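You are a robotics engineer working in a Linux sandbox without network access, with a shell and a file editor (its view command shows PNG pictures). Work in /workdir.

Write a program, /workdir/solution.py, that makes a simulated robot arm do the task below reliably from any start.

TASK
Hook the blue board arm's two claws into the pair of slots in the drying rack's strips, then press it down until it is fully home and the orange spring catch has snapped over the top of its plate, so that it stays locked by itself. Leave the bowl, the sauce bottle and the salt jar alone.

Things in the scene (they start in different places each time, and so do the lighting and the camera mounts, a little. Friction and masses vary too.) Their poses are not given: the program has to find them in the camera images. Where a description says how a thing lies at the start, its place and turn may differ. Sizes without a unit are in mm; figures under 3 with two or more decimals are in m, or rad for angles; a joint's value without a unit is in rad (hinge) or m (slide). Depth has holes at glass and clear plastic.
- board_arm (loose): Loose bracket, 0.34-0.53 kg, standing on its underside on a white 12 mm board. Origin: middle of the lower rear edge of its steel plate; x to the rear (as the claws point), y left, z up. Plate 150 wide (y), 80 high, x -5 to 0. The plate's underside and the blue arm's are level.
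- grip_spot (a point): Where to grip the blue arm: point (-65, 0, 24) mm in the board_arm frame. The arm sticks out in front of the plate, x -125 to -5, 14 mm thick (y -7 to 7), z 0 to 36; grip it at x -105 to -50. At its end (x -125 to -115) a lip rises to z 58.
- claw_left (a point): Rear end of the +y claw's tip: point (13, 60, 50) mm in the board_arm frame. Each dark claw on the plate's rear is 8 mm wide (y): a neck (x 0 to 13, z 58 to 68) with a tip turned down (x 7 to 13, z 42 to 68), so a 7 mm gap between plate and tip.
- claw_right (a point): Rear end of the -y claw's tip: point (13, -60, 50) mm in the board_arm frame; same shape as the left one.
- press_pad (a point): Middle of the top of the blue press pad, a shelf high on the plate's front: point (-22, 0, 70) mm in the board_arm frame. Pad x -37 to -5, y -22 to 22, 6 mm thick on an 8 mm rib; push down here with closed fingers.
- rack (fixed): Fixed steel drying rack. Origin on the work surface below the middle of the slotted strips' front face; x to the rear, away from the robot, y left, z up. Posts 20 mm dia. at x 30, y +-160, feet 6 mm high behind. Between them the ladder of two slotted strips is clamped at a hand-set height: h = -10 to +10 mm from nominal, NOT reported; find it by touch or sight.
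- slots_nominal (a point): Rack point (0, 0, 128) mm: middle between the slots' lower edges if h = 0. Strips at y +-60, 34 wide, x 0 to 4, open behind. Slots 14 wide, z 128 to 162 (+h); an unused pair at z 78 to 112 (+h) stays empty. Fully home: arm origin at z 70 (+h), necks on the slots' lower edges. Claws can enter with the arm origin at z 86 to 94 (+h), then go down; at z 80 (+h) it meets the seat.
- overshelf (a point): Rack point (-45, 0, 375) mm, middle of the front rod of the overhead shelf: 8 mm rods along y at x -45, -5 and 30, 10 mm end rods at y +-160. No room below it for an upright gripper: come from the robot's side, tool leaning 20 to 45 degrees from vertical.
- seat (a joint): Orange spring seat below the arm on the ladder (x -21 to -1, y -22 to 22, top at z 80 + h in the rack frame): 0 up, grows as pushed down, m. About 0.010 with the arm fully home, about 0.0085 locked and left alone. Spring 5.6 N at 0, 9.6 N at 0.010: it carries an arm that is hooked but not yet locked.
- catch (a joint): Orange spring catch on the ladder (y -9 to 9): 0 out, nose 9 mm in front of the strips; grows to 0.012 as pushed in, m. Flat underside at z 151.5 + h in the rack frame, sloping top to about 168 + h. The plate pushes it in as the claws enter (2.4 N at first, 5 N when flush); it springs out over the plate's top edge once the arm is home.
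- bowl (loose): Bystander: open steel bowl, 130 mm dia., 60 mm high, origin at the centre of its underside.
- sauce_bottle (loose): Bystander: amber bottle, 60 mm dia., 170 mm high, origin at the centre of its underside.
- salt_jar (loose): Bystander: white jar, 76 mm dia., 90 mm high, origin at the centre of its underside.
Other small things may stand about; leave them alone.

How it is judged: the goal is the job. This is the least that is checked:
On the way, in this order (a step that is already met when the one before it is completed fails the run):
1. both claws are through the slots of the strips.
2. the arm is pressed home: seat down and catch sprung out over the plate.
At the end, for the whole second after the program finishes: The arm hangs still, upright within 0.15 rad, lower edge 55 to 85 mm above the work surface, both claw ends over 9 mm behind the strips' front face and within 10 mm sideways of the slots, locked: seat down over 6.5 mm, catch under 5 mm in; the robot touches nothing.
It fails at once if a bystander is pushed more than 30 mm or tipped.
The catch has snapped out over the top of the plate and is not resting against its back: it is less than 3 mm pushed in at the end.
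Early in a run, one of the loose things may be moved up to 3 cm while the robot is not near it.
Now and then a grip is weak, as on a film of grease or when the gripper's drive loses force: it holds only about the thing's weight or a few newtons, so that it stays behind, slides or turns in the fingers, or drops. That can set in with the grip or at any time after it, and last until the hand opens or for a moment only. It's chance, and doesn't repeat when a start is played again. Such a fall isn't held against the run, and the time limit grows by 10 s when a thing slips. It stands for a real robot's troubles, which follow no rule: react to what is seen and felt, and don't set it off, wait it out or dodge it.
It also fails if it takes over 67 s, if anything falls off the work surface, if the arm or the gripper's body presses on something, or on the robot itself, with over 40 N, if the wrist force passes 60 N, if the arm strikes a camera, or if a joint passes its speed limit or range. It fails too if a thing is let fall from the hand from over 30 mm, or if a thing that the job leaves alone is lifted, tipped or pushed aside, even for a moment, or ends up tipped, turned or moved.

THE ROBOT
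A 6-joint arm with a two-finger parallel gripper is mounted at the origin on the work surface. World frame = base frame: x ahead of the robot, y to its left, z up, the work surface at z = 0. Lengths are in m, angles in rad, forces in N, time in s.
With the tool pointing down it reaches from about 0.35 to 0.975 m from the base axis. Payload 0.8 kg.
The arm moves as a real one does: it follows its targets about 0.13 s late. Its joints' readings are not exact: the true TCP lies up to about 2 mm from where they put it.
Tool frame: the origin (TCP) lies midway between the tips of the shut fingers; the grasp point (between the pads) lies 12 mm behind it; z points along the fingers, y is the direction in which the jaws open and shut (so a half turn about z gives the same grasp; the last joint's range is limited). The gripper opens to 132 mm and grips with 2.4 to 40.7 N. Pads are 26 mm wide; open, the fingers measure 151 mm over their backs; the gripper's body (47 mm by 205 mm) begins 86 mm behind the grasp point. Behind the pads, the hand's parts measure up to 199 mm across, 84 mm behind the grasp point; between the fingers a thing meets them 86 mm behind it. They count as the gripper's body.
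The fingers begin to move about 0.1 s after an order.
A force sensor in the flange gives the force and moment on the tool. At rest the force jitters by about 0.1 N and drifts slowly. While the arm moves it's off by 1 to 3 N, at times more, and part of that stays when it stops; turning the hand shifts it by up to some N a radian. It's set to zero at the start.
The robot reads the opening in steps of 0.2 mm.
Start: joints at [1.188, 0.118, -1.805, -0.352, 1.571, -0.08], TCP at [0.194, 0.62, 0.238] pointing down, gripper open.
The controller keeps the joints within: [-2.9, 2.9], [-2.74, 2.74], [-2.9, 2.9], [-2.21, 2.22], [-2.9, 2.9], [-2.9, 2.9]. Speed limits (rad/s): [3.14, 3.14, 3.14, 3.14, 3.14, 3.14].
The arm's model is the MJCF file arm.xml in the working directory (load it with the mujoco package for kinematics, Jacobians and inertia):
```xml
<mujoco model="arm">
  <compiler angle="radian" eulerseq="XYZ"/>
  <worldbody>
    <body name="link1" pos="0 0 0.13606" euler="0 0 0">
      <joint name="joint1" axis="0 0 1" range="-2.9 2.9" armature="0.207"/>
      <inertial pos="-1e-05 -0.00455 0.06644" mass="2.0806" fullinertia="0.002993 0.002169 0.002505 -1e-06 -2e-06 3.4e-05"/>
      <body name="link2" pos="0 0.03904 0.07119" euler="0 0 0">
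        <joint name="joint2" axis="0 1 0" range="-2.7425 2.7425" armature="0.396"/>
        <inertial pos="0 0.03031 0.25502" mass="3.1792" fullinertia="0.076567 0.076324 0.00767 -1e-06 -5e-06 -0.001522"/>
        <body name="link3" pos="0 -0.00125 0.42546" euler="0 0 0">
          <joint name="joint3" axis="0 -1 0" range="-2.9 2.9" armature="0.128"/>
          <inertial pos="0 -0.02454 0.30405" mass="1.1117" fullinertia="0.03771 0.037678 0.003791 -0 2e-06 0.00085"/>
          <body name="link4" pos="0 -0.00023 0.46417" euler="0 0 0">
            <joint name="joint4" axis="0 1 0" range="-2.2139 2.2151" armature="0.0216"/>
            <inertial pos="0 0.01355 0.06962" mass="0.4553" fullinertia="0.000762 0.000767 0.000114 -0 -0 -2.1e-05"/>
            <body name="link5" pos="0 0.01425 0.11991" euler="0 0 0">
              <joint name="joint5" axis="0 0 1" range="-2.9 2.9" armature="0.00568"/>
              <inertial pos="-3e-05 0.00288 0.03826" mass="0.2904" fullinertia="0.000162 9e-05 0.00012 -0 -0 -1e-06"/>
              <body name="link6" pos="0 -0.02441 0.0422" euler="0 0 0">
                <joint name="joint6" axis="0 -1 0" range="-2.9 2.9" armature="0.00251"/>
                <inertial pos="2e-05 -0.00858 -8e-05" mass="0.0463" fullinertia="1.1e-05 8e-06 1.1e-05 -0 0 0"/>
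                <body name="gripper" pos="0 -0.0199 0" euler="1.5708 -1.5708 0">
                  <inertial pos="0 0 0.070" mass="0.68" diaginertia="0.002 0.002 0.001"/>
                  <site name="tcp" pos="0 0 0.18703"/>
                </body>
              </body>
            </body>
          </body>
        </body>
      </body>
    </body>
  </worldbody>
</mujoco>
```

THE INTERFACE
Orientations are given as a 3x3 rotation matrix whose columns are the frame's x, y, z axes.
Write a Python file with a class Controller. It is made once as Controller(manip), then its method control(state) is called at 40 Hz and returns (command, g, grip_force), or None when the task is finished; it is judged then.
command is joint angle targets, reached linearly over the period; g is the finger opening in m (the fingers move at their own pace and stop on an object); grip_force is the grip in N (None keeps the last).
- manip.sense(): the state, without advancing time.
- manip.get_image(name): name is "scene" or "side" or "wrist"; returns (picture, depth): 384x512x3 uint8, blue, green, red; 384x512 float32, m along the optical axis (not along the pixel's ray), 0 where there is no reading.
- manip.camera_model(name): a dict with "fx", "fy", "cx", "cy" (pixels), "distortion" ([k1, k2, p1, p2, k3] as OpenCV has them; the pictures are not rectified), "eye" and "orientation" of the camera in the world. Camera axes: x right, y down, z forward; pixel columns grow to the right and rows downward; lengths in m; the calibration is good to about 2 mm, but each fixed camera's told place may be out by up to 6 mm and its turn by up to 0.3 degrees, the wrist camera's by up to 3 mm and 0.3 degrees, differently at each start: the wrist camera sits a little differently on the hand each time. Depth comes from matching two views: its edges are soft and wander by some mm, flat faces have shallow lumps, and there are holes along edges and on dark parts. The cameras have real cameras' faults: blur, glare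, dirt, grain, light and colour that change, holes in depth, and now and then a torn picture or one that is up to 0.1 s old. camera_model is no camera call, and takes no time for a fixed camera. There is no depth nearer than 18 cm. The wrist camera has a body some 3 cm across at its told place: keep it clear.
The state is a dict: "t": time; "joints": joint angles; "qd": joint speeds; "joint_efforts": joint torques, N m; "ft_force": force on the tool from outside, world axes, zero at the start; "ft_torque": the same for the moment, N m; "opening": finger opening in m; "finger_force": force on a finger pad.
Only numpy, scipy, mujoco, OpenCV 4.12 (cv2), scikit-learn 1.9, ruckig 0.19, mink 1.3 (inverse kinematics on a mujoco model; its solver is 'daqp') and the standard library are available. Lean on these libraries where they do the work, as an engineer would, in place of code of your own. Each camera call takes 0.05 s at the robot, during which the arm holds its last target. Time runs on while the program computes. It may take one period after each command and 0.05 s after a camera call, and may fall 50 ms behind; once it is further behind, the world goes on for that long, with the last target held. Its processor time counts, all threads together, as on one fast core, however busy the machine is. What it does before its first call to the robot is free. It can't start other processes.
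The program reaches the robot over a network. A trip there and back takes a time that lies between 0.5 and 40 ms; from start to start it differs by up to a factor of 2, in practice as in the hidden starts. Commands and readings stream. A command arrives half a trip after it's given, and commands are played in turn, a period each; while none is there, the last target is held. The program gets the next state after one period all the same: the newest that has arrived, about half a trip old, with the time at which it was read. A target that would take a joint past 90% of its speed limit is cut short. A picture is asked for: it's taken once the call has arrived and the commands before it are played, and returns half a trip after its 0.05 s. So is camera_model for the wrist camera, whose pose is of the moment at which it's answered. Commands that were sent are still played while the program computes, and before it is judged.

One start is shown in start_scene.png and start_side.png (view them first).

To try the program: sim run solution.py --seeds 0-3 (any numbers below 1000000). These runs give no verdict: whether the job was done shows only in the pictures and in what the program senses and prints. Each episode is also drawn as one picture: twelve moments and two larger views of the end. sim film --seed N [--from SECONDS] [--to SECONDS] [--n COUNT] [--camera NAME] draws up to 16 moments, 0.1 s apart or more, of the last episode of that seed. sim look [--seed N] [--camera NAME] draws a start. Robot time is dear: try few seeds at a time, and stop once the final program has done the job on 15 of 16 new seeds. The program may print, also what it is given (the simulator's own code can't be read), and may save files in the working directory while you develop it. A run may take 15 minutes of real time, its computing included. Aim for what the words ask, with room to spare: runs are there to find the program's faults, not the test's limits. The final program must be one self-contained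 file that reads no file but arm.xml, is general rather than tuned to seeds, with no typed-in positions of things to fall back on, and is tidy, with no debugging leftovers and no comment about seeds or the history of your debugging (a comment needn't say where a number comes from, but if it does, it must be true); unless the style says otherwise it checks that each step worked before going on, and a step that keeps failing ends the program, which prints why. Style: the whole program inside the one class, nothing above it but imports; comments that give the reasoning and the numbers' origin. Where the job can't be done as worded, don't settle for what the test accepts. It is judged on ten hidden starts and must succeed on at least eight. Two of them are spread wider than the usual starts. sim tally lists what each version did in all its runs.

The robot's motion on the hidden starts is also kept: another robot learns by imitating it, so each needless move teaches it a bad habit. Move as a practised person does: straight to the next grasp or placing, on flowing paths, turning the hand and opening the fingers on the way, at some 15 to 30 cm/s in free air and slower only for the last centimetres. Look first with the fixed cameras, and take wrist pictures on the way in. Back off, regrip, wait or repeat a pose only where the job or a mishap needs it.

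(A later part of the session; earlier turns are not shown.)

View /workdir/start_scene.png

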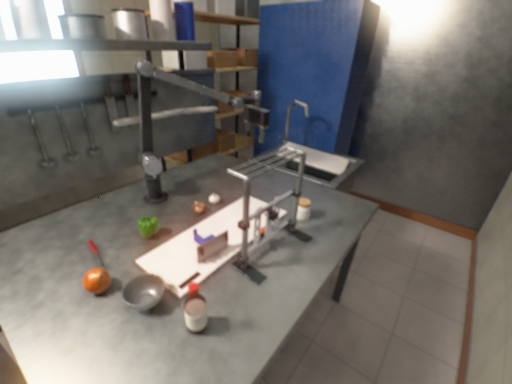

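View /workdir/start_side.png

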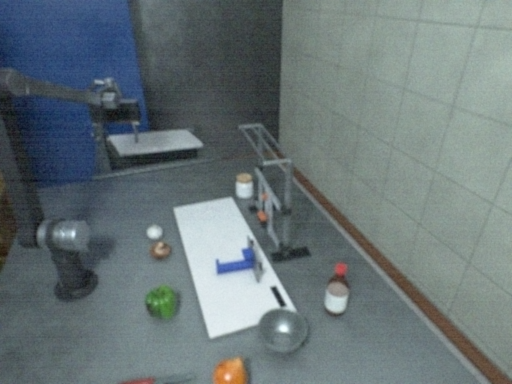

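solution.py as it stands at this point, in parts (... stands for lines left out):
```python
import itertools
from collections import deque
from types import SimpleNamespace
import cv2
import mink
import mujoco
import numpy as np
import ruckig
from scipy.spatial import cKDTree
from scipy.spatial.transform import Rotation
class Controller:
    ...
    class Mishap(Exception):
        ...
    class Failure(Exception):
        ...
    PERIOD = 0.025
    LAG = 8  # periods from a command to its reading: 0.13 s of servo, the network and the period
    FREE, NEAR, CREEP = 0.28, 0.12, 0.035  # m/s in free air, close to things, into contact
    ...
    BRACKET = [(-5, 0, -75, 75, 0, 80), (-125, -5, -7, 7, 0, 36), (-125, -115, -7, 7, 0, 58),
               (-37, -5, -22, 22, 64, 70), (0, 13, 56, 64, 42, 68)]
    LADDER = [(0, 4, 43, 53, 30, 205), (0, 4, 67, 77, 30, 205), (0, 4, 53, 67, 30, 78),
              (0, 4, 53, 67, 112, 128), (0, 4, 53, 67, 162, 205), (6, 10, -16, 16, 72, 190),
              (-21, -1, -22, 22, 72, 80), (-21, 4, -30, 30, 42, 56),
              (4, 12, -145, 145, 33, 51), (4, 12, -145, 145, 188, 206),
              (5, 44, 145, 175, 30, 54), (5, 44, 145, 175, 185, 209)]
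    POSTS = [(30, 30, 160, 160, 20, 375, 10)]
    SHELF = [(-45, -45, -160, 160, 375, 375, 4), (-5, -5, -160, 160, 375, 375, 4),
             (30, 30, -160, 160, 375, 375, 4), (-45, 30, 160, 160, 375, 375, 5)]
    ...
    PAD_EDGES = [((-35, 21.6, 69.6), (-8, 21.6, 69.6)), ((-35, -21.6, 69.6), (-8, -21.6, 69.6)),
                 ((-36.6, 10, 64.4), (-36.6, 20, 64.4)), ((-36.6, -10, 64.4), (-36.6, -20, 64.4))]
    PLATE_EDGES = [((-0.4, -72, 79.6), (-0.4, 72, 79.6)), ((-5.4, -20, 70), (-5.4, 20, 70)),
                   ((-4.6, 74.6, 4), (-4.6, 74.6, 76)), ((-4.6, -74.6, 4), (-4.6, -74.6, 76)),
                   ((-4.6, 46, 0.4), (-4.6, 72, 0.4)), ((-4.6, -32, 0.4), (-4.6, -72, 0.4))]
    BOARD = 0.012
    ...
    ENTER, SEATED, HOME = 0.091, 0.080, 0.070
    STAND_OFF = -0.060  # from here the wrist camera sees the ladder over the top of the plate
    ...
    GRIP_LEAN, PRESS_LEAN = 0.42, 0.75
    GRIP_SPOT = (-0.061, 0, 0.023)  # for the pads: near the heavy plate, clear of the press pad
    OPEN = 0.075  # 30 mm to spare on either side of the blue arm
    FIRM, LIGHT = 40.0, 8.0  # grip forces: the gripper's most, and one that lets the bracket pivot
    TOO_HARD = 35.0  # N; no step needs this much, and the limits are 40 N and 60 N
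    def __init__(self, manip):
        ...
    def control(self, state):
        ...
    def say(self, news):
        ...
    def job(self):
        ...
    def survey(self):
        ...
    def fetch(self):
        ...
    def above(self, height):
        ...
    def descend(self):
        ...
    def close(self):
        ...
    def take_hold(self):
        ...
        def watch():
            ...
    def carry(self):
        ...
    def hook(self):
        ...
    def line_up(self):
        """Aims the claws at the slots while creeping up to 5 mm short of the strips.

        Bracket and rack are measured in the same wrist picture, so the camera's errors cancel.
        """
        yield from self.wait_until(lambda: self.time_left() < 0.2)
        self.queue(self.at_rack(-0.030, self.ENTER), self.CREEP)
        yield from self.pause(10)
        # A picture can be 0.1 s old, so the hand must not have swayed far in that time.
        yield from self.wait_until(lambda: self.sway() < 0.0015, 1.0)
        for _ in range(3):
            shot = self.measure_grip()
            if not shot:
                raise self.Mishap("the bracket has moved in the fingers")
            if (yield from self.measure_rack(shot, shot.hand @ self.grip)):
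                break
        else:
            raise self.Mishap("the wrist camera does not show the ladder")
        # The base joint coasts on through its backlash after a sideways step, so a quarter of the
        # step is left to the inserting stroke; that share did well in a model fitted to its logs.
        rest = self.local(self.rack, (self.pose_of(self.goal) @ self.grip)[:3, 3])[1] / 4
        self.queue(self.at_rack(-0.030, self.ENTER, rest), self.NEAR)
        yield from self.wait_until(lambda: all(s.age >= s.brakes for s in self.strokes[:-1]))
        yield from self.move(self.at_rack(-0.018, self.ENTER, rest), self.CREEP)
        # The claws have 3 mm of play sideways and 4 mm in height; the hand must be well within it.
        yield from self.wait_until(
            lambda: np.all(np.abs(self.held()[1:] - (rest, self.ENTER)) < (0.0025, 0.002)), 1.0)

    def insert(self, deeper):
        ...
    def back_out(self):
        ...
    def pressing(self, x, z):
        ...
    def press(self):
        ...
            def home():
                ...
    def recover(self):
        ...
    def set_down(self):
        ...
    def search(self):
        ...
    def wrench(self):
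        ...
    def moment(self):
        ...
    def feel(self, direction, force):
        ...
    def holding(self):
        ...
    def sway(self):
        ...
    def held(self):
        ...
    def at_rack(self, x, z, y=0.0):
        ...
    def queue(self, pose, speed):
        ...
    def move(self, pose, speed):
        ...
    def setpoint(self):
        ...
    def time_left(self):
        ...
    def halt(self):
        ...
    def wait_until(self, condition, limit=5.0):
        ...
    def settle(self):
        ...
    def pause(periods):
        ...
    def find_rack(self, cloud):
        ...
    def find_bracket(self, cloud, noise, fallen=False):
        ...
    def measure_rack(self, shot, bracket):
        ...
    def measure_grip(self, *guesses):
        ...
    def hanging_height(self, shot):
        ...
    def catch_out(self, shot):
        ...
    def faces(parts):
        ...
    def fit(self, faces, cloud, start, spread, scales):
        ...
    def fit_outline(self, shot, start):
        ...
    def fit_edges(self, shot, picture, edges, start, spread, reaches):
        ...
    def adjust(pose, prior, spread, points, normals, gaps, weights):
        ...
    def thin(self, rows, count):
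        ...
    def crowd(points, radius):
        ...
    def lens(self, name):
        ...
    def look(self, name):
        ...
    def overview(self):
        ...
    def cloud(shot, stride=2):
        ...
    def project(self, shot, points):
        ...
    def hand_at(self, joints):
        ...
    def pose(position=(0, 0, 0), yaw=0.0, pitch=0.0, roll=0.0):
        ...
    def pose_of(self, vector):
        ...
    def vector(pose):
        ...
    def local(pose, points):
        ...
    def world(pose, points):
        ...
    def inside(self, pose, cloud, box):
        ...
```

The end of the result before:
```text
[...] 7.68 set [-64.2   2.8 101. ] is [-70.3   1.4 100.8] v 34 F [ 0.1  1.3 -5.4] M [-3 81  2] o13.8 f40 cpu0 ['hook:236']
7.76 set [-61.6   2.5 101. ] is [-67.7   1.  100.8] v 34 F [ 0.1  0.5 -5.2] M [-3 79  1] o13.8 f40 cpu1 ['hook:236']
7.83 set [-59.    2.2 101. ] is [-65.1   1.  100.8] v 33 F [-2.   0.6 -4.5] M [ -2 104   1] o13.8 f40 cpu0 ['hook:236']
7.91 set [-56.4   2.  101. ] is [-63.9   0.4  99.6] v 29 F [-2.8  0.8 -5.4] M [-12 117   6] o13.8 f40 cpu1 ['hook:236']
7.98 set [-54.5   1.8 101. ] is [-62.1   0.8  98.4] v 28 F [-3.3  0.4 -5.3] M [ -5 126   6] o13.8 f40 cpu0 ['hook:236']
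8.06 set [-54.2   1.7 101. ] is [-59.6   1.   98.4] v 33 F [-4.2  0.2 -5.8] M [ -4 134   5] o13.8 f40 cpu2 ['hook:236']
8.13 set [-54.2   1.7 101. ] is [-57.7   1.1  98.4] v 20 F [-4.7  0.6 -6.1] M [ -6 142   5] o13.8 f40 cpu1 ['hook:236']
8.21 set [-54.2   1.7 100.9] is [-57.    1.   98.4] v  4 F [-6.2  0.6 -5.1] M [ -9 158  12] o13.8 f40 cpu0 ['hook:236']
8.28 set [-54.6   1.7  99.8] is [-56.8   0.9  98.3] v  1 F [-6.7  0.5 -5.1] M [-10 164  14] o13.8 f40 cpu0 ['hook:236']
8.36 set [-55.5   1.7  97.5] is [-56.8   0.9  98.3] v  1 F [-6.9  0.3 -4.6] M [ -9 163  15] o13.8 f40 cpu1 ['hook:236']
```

```bash
cd /workdir && sed -i 's/4 mm in height; the hand must be well within it\./4 mm in height, so a straying hand is waited for./' solution.py && awk 'length>100{print FILENAME":"NR": "length}' solution.py; md5sum solution.py; sim run solution.py --seeds 112-115 2>&1 | grep -v "printed:"
```

```text
87e99ee41e90788ab78a6947db8f830a  solution.py
seed 112: ran (16.22 s, 0.12 s of it while the program computed)
  peaks (forces smoothed over 0.04 s; joint_speed as a share of its limit): {'wrist_N': 13.41, 'joint_speed': 0.39}
    5.0 s: the fingers have lost their grip.
    14.9 s: hooked and locked.
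seed 113: ran (14.82 s, 0.12 s of it while the program computed)
  peaks (forces smoothed over 0.04 s; joint_speed as a share of its limit): {'wrist_N': 13.33, 'joint_speed': 0.23}
    13.5 s: hooked and locked.
seed 114: ran (15.44 s, 0.06 s of it while the program computed)
  peaks (forces smoothed over 0.04 s; joint_speed as a share of its limit): {'wrist_N': 16.54, 'joint_speed': 0.34}
    14.1 s: hooked and locked.
seed 115: ran (18.9 s, 0.12 s of it while the program computed)
  peaks (forces smoothed over 0.04 s; joint_speed as a share of its limit): {'wrist_N': 18.45, 'joint_speed': 0.43}
    9.1 s: the claws are not hooked; backing out.
    17.6 s: hooked and locked.
seed 112 drawn, picture: /workdir/pics/film_49_112.png
seed 113 drawn, picture: /workdir/pics/film_49_113.png
seed 114 drawn, picture: /workdir/pics/film_49_114.png
seed 115 drawn, picture: /workdir/pics/film_49_115.png
4 run
```

```bash
cd /workdir && sim film --seed 115 --from 6.4 --to 9.4 --n 16 --camera wrist
```

```text
picture: /workdir/pics/part_3_115.png
```

View /workdir/pics/part_3_115.png

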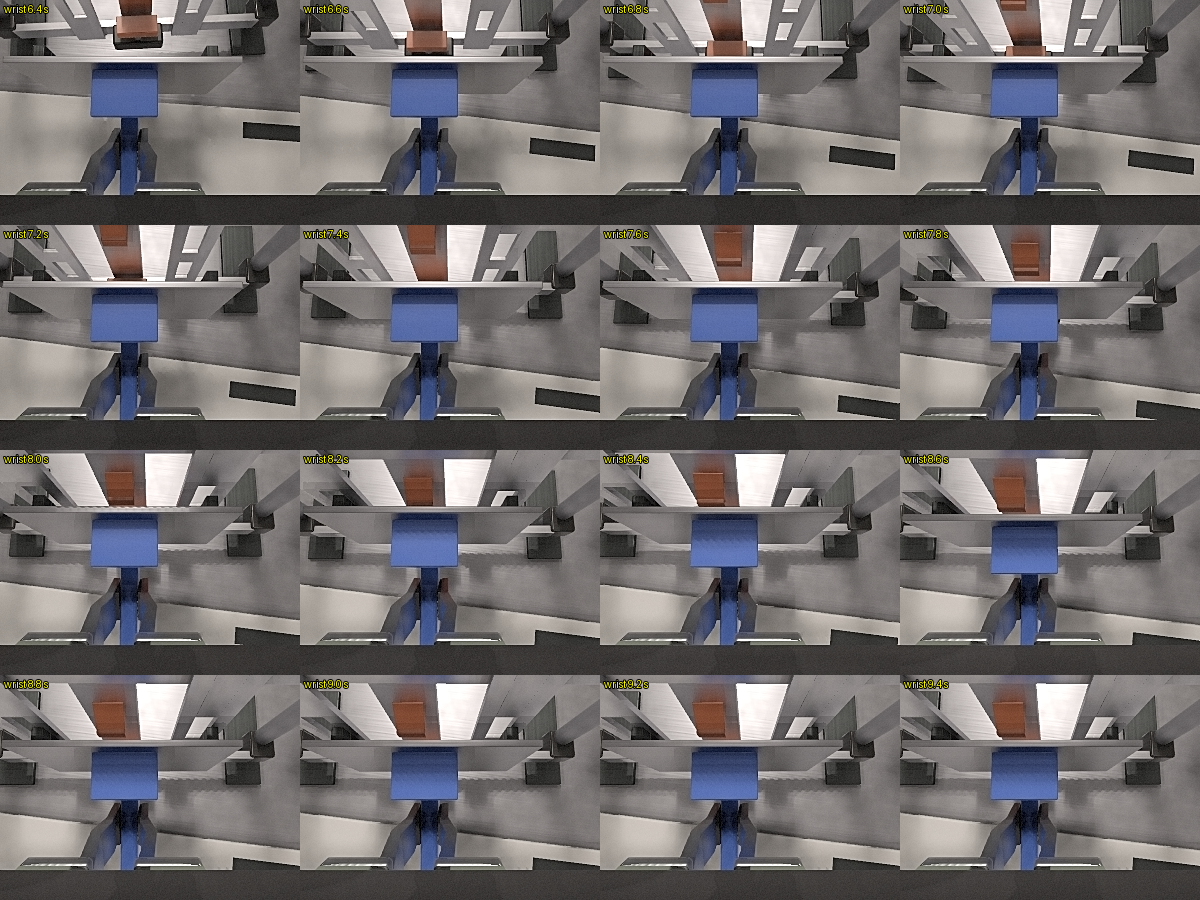

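```bash
cd /workdir && python dev/mk.py dev/inj3.py && sim run dev/run.py --seeds 115 2>&1 | tail -16; python dev/show.py - 5.9 9.0 2 | cut -c1-130
```

```text
seed 115: ran (14.73 s, 0.12 s of it while the program computed)
  peaks (forces smoothed over 0.04 s; joint_speed as a share of its limit): {'wrist_N': 16.4, 'joint_speed': 0.43}
  printed:
    0.42 coarse [ 0.7042 -0.0798  0.0017  0.123  -0.     -0.    ]
    4.87 grip [ 0.0556  0.001  -0.0132 -0.0013 -0.0187  0.0002] True
    6.59 grip [ 0.053   0.0014 -0.0175 -0.002   0.0382  0.0034] True
    6.91 rack [ 0.7031 -0.0735 -0.0007  0.1282 -0.     -0.    ] True
    9.28 grip [ 0.0529  0.0015 -0.0173 -0.0002  0.0365  0.0055] True
    13.37 rack [ 0.7038 -0.0721  0.0014  0.128  -0.     -0.    ] True
    13.4 s: hooked and locked.
    key 251582 end 13.3917 mount [ 0.0744 -0.0155  0.1662  1.5703 -3.1409  0.2652]
seed 115 drawn, picture: /workdir/pics/film_50_115.png
1 run
5.92 set [-168.2   64.1   81.2] is [-204.3  110.3   61.2] v258 F [-0.9  1.6 -3.9] M [30 60 12] o13.8 f40 cpu0 ['hook:235']
5.97 set [-159.7   53.7   85.1] is [-196.    99.4   66. ] v295 F [-0.4  1.8 -3.6] M [19 59  6] o13.8 f40 cpu2 ['hook:235']
6.02 set [-151.3   43.3   88.9] is [-187.4   88.3   70.4] v291 F [-1.1  1.2 -3.1] M [13 57  6] o13.8 f40 cpu0 ['hook:235']
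6.07 set [-143.3   33.5   92.5] is [-179.1   77.4   74.3] v284 F [-0.3  1.9 -3.2] M [14 57  5] o13.8 f40 cpu1 ['hook:235']
6.12 set [-136.    24.5   95.8] is [-171.1   66.3   77.8] v284 F [ 0.3  2.6 -3.3] M [15 60  8] o13.8 f40 cpu0 ['hook:235']
6.17 set [-129.7   16.7   98.7] is [-163.3   54.7   81.3] v285 F [ 0.7  2.6 -5. ] M [ 4 63  5] o13.8 f40 cpu2 ['hook:235']
6.22 set [-124.6   10.4  101. ] is [-155.2   44.3   85. ] v271 F [-0.5  3.2 -5. ] M [ 8 58  7] o13.8 f40 cpu3 ['hook:235']
6.27 set [-120.7    5.5  102.8] is [-147.6   33.8   88.6] v267 F [ 0.   1.7 -4.3] M [ 6 56  7] o13.8 f40 cpu0 ['hook:235']
6.32 set [-117.9    2.2  104. ] is [-141.    23.4   91.9] v250 F [ 1.   1.8 -2.6] M [ 3 55  5] o13.8 f40 cpu0 ['hook:235']
6.37 set [-116.3    0.2  104.8] is [-135.6   13.6   94.8] v225 F [-0.2  0.7 -4.9] M [ 3 54  5] o13.8 f40 cpu1 ['hook:235']
6.42 set [-114.9   -0.7  105.1] is [-131.9    4.    96.9] v202 F [ 0.2 -0.2 -3.6] M [-20  57  -6] o13.8 f40 cpu1 ['hook:235']
6.47 set [-113.3   -1.   105.2] is [-128.3   -0.3   98.5] v 98 F [-0.3  0.8 -3.2] M [-10  54  -9] o13.8 f40 cpu0 ['hook:235']
6.52 set [-111.6   -1.1  105.2] is [-125.1   -1.4   99.6] v 63 F [ 0.3  1.2 -3.2] M [-3 57  9] o13.8 f40 cpu0 ['hook:235']
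6.57 set [-109.8   -1.1  105.2] is [-122.5   -1.6  100.4] v 50 F [-0.7  1.8 -4.3] M [ 4 57  7] o13.8 f40 cpu0 ['hook:235']
6.71 set [-108.1   -1.1  105.2] is [-115.7   -3.   102.3] v 52 F [-0.7  1.9 -4.6] M [ 0 58  5] o13.8 f40 cpu13 ['hook:235']
6.76 set [-106.3   -1.1  105.2] is [-113.6   -2.6  103.3] v 40 F [-0.5  1.7 -4.6] M [ 3 56  7] o13.8 f40 cpu13 ['hook:235']
6.81 set [-104.6   -1.1  105.2] is [-112.5   -3.1  103.8] v 23 F [-0.2  1.  -4.1] M [-4 63  5] o13.8 f40 cpu14 ['hook:235']
6.86 set [-102.8   -1.1  105.2] is [-111.2   -3.2  103.7] v 26 F [-0.3  1.3 -4.5] M [-1 65  5] o13.8 f40 cpu14 ['hook:235']
6.91 set [-100.8   -6.9  107.6] is [-109.4   -9.   106.1] v 32 F [-0.1  1.4 -4.1] M [-1 65  5] o13.8 f40 cpu2 ['hook:235']
6.96 set [-99.   -6.9 107.6] is [-107.5   -8.9  106.3] v 41 F [-0.2  1.2 -4.5] M [-1 65  3] o13.8 f40 cpu0 ['hook:235']
7.01 set [-97.1  -6.5 107.5] is [-105.3   -8.6  106.8] v 46 F [-0.4  0.6 -4.4] M [-3 62  5] o13.8 f40 cpu0 ['hook:235']
7.06 set [-95.1  -5.8 107.3] is [-103.    -8.2  107.2] v 45 F [-0.4  1.2 -4.8] M [-1 62  6] o13.8 f40 cpu0 ['hook:235']
7.11 set [-93.1  -4.9 107.1] is [-101.    -7.9  107.3] v 39 F [-0.8  1.1 -4.7] M [-2 60  4] o13.8 f40 cpu1 ['hook:235']
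7.16 set [-91.   -4.1 106.8] is [-99.2  -7.5 106.9] v 37 F [ 0.4  0.  -4.4] M [-4 62  3] o13.8 f40 cpu0 ['hook:235']
7.21 set [-89.   -3.4 106.6] is [-97.3  -6.9 106.7] v 41 F [-0.7  0.8 -4.5] M [-1 66  2] o13.8 f40 cpu1 ['hook:235']
7.26 set [-87.2  -3.  106.5] is [-95.2  -5.9 106.6] v 49 F [-0.   0.1 -3.9] M [-3 64  2] o13.8 f40 cpu0 ['hook:235']
7.31 set [-85.4  -2.9 106.5] is [-92.9  -4.9 106.4] v 49 F [-0.3  1.  -5.1] M [ 0 66  5] o13.8 f40 cpu2 ['hook:235']
7.36 set [-83.9  -2.9 106.5] is [-90.9  -4.1 106.2] v 40 F [-0.7  1.4 -5. ] M [ 0 63  5] o13.8 f40 cpu0 ['hook:235']
7.41 set [-82.4  -2.9 106.5] is [-89.4  -3.5 105.6] v 34 F [-0.6  1.5 -4.2] M [ 0 68  4] o13.8 f40 cpu2 ['hook:235']
7.46 set [-80.7  -2.9 106.5] is [-87.9  -3.1 105. ] v 32 F [-0.9  1.2 -4.2] M [-1 70  5] o13.8 f40 cpu0 ['hook:235']
7.51 set [-79.   -2.9 106.5] is [-86.1  -2.9 105.1] v 38 F [-0.2  1.2 -4.3] M [-2 70  4] o13.8 f40 cpu0 ['hook:235']
7.56 set [-77.2  -2.9 106.5] is [-84.1  -2.9 105.8] v 43 F [-0.3  1.3 -3.9] M [-1 68  4] o13.8 f40 cpu0 ['hook:235']
7.61 set [-75.5  -2.9 106.5] is [-82.   -3.  106.4] v 41 F [-0.8  1.5 -3.1] M [-2 66  5] o13.8 f40 cpu0 ['hook:235']
7.66 set [-73.8  -2.9 106.5] is [-80.2  -3.  106.6] v 36 F [-0.7  1.1 -4.5] M [-2 68  5] o13.8 f40 cpu0 ['hook:236']
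7.71 set [-72.1  -2.9 106.5] is [-78.4  -2.9 106.7] v 34 F [-1.2  1.4 -4.8] M [-2 70  5] o13.8 f40 cpu0 ['hook:236']
7.76 set [-70.4  -2.8 106.5] is [-76.6  -2.7 106.8] v 35 F [-0.9  1.3 -4.6] M [ 0 69  4] o13.8 f40 cpu1 ['hook:236']
7.81 set [-68.7  -2.7 106.5] is [-74.8  -2.6 107. ] v 37 F [-0.8  1.6 -4.2] M [-1 70  6] o13.8 f40 cpu1 ['hook:236']
7.86 set [-67.   -2.6 106.5] is [-73.   -2.7 107.2] v 36 F [-0.4  1.7 -4.5] M [-3 70  5] o13.8 f40 cpu0 ['hook:236']
7.91 set [-65.3  -2.5 106.5] is [-71.2  -2.8 107.4] v 33 F [-0.3  1.  -4.1] M [-3 67  4] o13.8 f40 cpu1 ['hook:236']
7.96 set [-63.5  -2.3 106.5] is [-69.6  -2.9 107.2] v 31 F [ 0.2  0.6 -4.4] M [-3 69  3] o13.8 f40 cpu1 ['hook:236']
8.01 set [-61.8  -2.2 106.5] is [-68.1  -2.7 106.9] v 31 F [ 0.  1. -4.] M [-3 67  3] o13.8 f40 cpu0 ['hook:236']
8.06 set [-60.   -2.1 106.5] is [-66.5  -2.4 106.7] v 32 F [-0.1  0.8 -4.2] M [-2 69  2] o13.8 f40 cpu0 ['hook:236']
8.11 set [-58.3  -1.9 106.5] is [-64.8  -2.3 106.6] v 34 F [-0.8  0.5 -4.4] M [-3 70  3] o13.8 f40 cpu0 ['hook:236']
8.16 set [-56.5  -1.8 106.5] is [-63.1  -2.2 106.6] v 34 F [-0.3  0.5 -4.5] M [-4 69  3] o13.8 f40 cpu1 ['hook:236']
8.21 set [-54.8  -1.7 106.5] is [-62.2  -2.7 106.1] v 24 F [-3.2  1.9 -3.8] M [-2 97  6] o13.8 f40 cpu0 ['hook:236']
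8.26 set [-53.4  -1.5 106.5] is [-61.5  -3.1 104.8] v 30 F [-3.7  1.3 -4.2] M [  0 104   7] o13.8 f40 cpu0 ['hook:236']
8.31 set [-52.7  -1.5 106.5] is [-60.2  -3.1 104.3] v 30 F [-3.7  0.8 -4. ] M [ -1 108   4] o13.8 f40 cpu0 ['hook:236']
8.36 set [-52.6  -1.5 106.5] is [-58.5  -3.1 104.4] v 34 F [-4.   1.2 -4. ] M [ -1 116   6] o13.8 f40 cpu1 ['hook:236']
8.41 set [-52.6  -1.5 106.5] is [-57.   -3.  104.3] v 27 F [-5.1  1.3 -3.7] M [ -3 120   5] o13.8 f40 cpu2 ['hook:236']
8.46 set [-52.6  -1.5 106.5] is [-55.9  -3.  104.4] v 19 F [-4.9  1.5 -4.4] M [ -2 126   4] o13.8 f40 cpu0 ['hook:236']
8.51 set [-52.6  -1.5 106.5] is [-55.3  -3.  104.4] v  9 F [-5.2  0.8 -4.2] M [ -4 129   5] o13.8 f40 cpu0 ['hook:236']
8.56 set [-52.7  -1.5 106.2] is [-55.   -3.  104.4] v  5 F [-5.1  1.2 -4.9] M [ -2 133   4] o13.8 f40 cpu1 ['hook:236']
8.61 set [-53.   -1.5 105.3] is [-54.8  -3.  104.4] v  3 F [-5.8  0.9 -4.9] M [ -5 137   2] o13.8 f40 cpu1 ['hook:236']
8.66 set [-53.6  -1.5 103.8] is [-54.7  -3.  104.4] v  1 F [-5.5  0.7 -4.9] M [ -4 139   3] o13.8 f40 cpu0 ['hook:236']
8.71 set [-54.2  -1.5 102.2] is [-54.6  -3.  104.4] v  2 F [-5.5  0.7 -4.6] M [ -5 136   3] o13.8 f40 cpu1 ['hook:236']
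8.76 set [-54.9  -1.5 100.6] is [-54.4  -3.1 104.3] v  5 F [-6.3  0.5 -4.2] M [ -7 132   5] o13.8 f40 cpu2 ['hook:236']
8.81 set [-55.5  -1.5  98.9] is [-54.2  -3.1 104. ] v  9 F [-6.7  0.4 -3.5] M [ -5 136   9] o13.8 f40 cpu0 ['hook:236']
8.86 set [-56.1  -1.5  97.4] is [-54.1  -2.9 103.2] v 19 F [-7.4  0.8 -3.8] M [ -3 140  10] o13.8 f40 cpu0 ['hook:236']
8.91 set [-56.5  -1.5  96.4] is [-54.   -2.9 102.3] v 17 F [-7.   1.5 -3.3] M [  0 144   9] o13.8 f40 cpu0 ['hook:236']
8.96 set [-56.6  -1.5  96. ] is [-53.9  -3.1 101.5] v 15 F [-9.   1.5 -2.4] M [  3 154  12] o13.8 f40 cpu2 ['hook:236']
```

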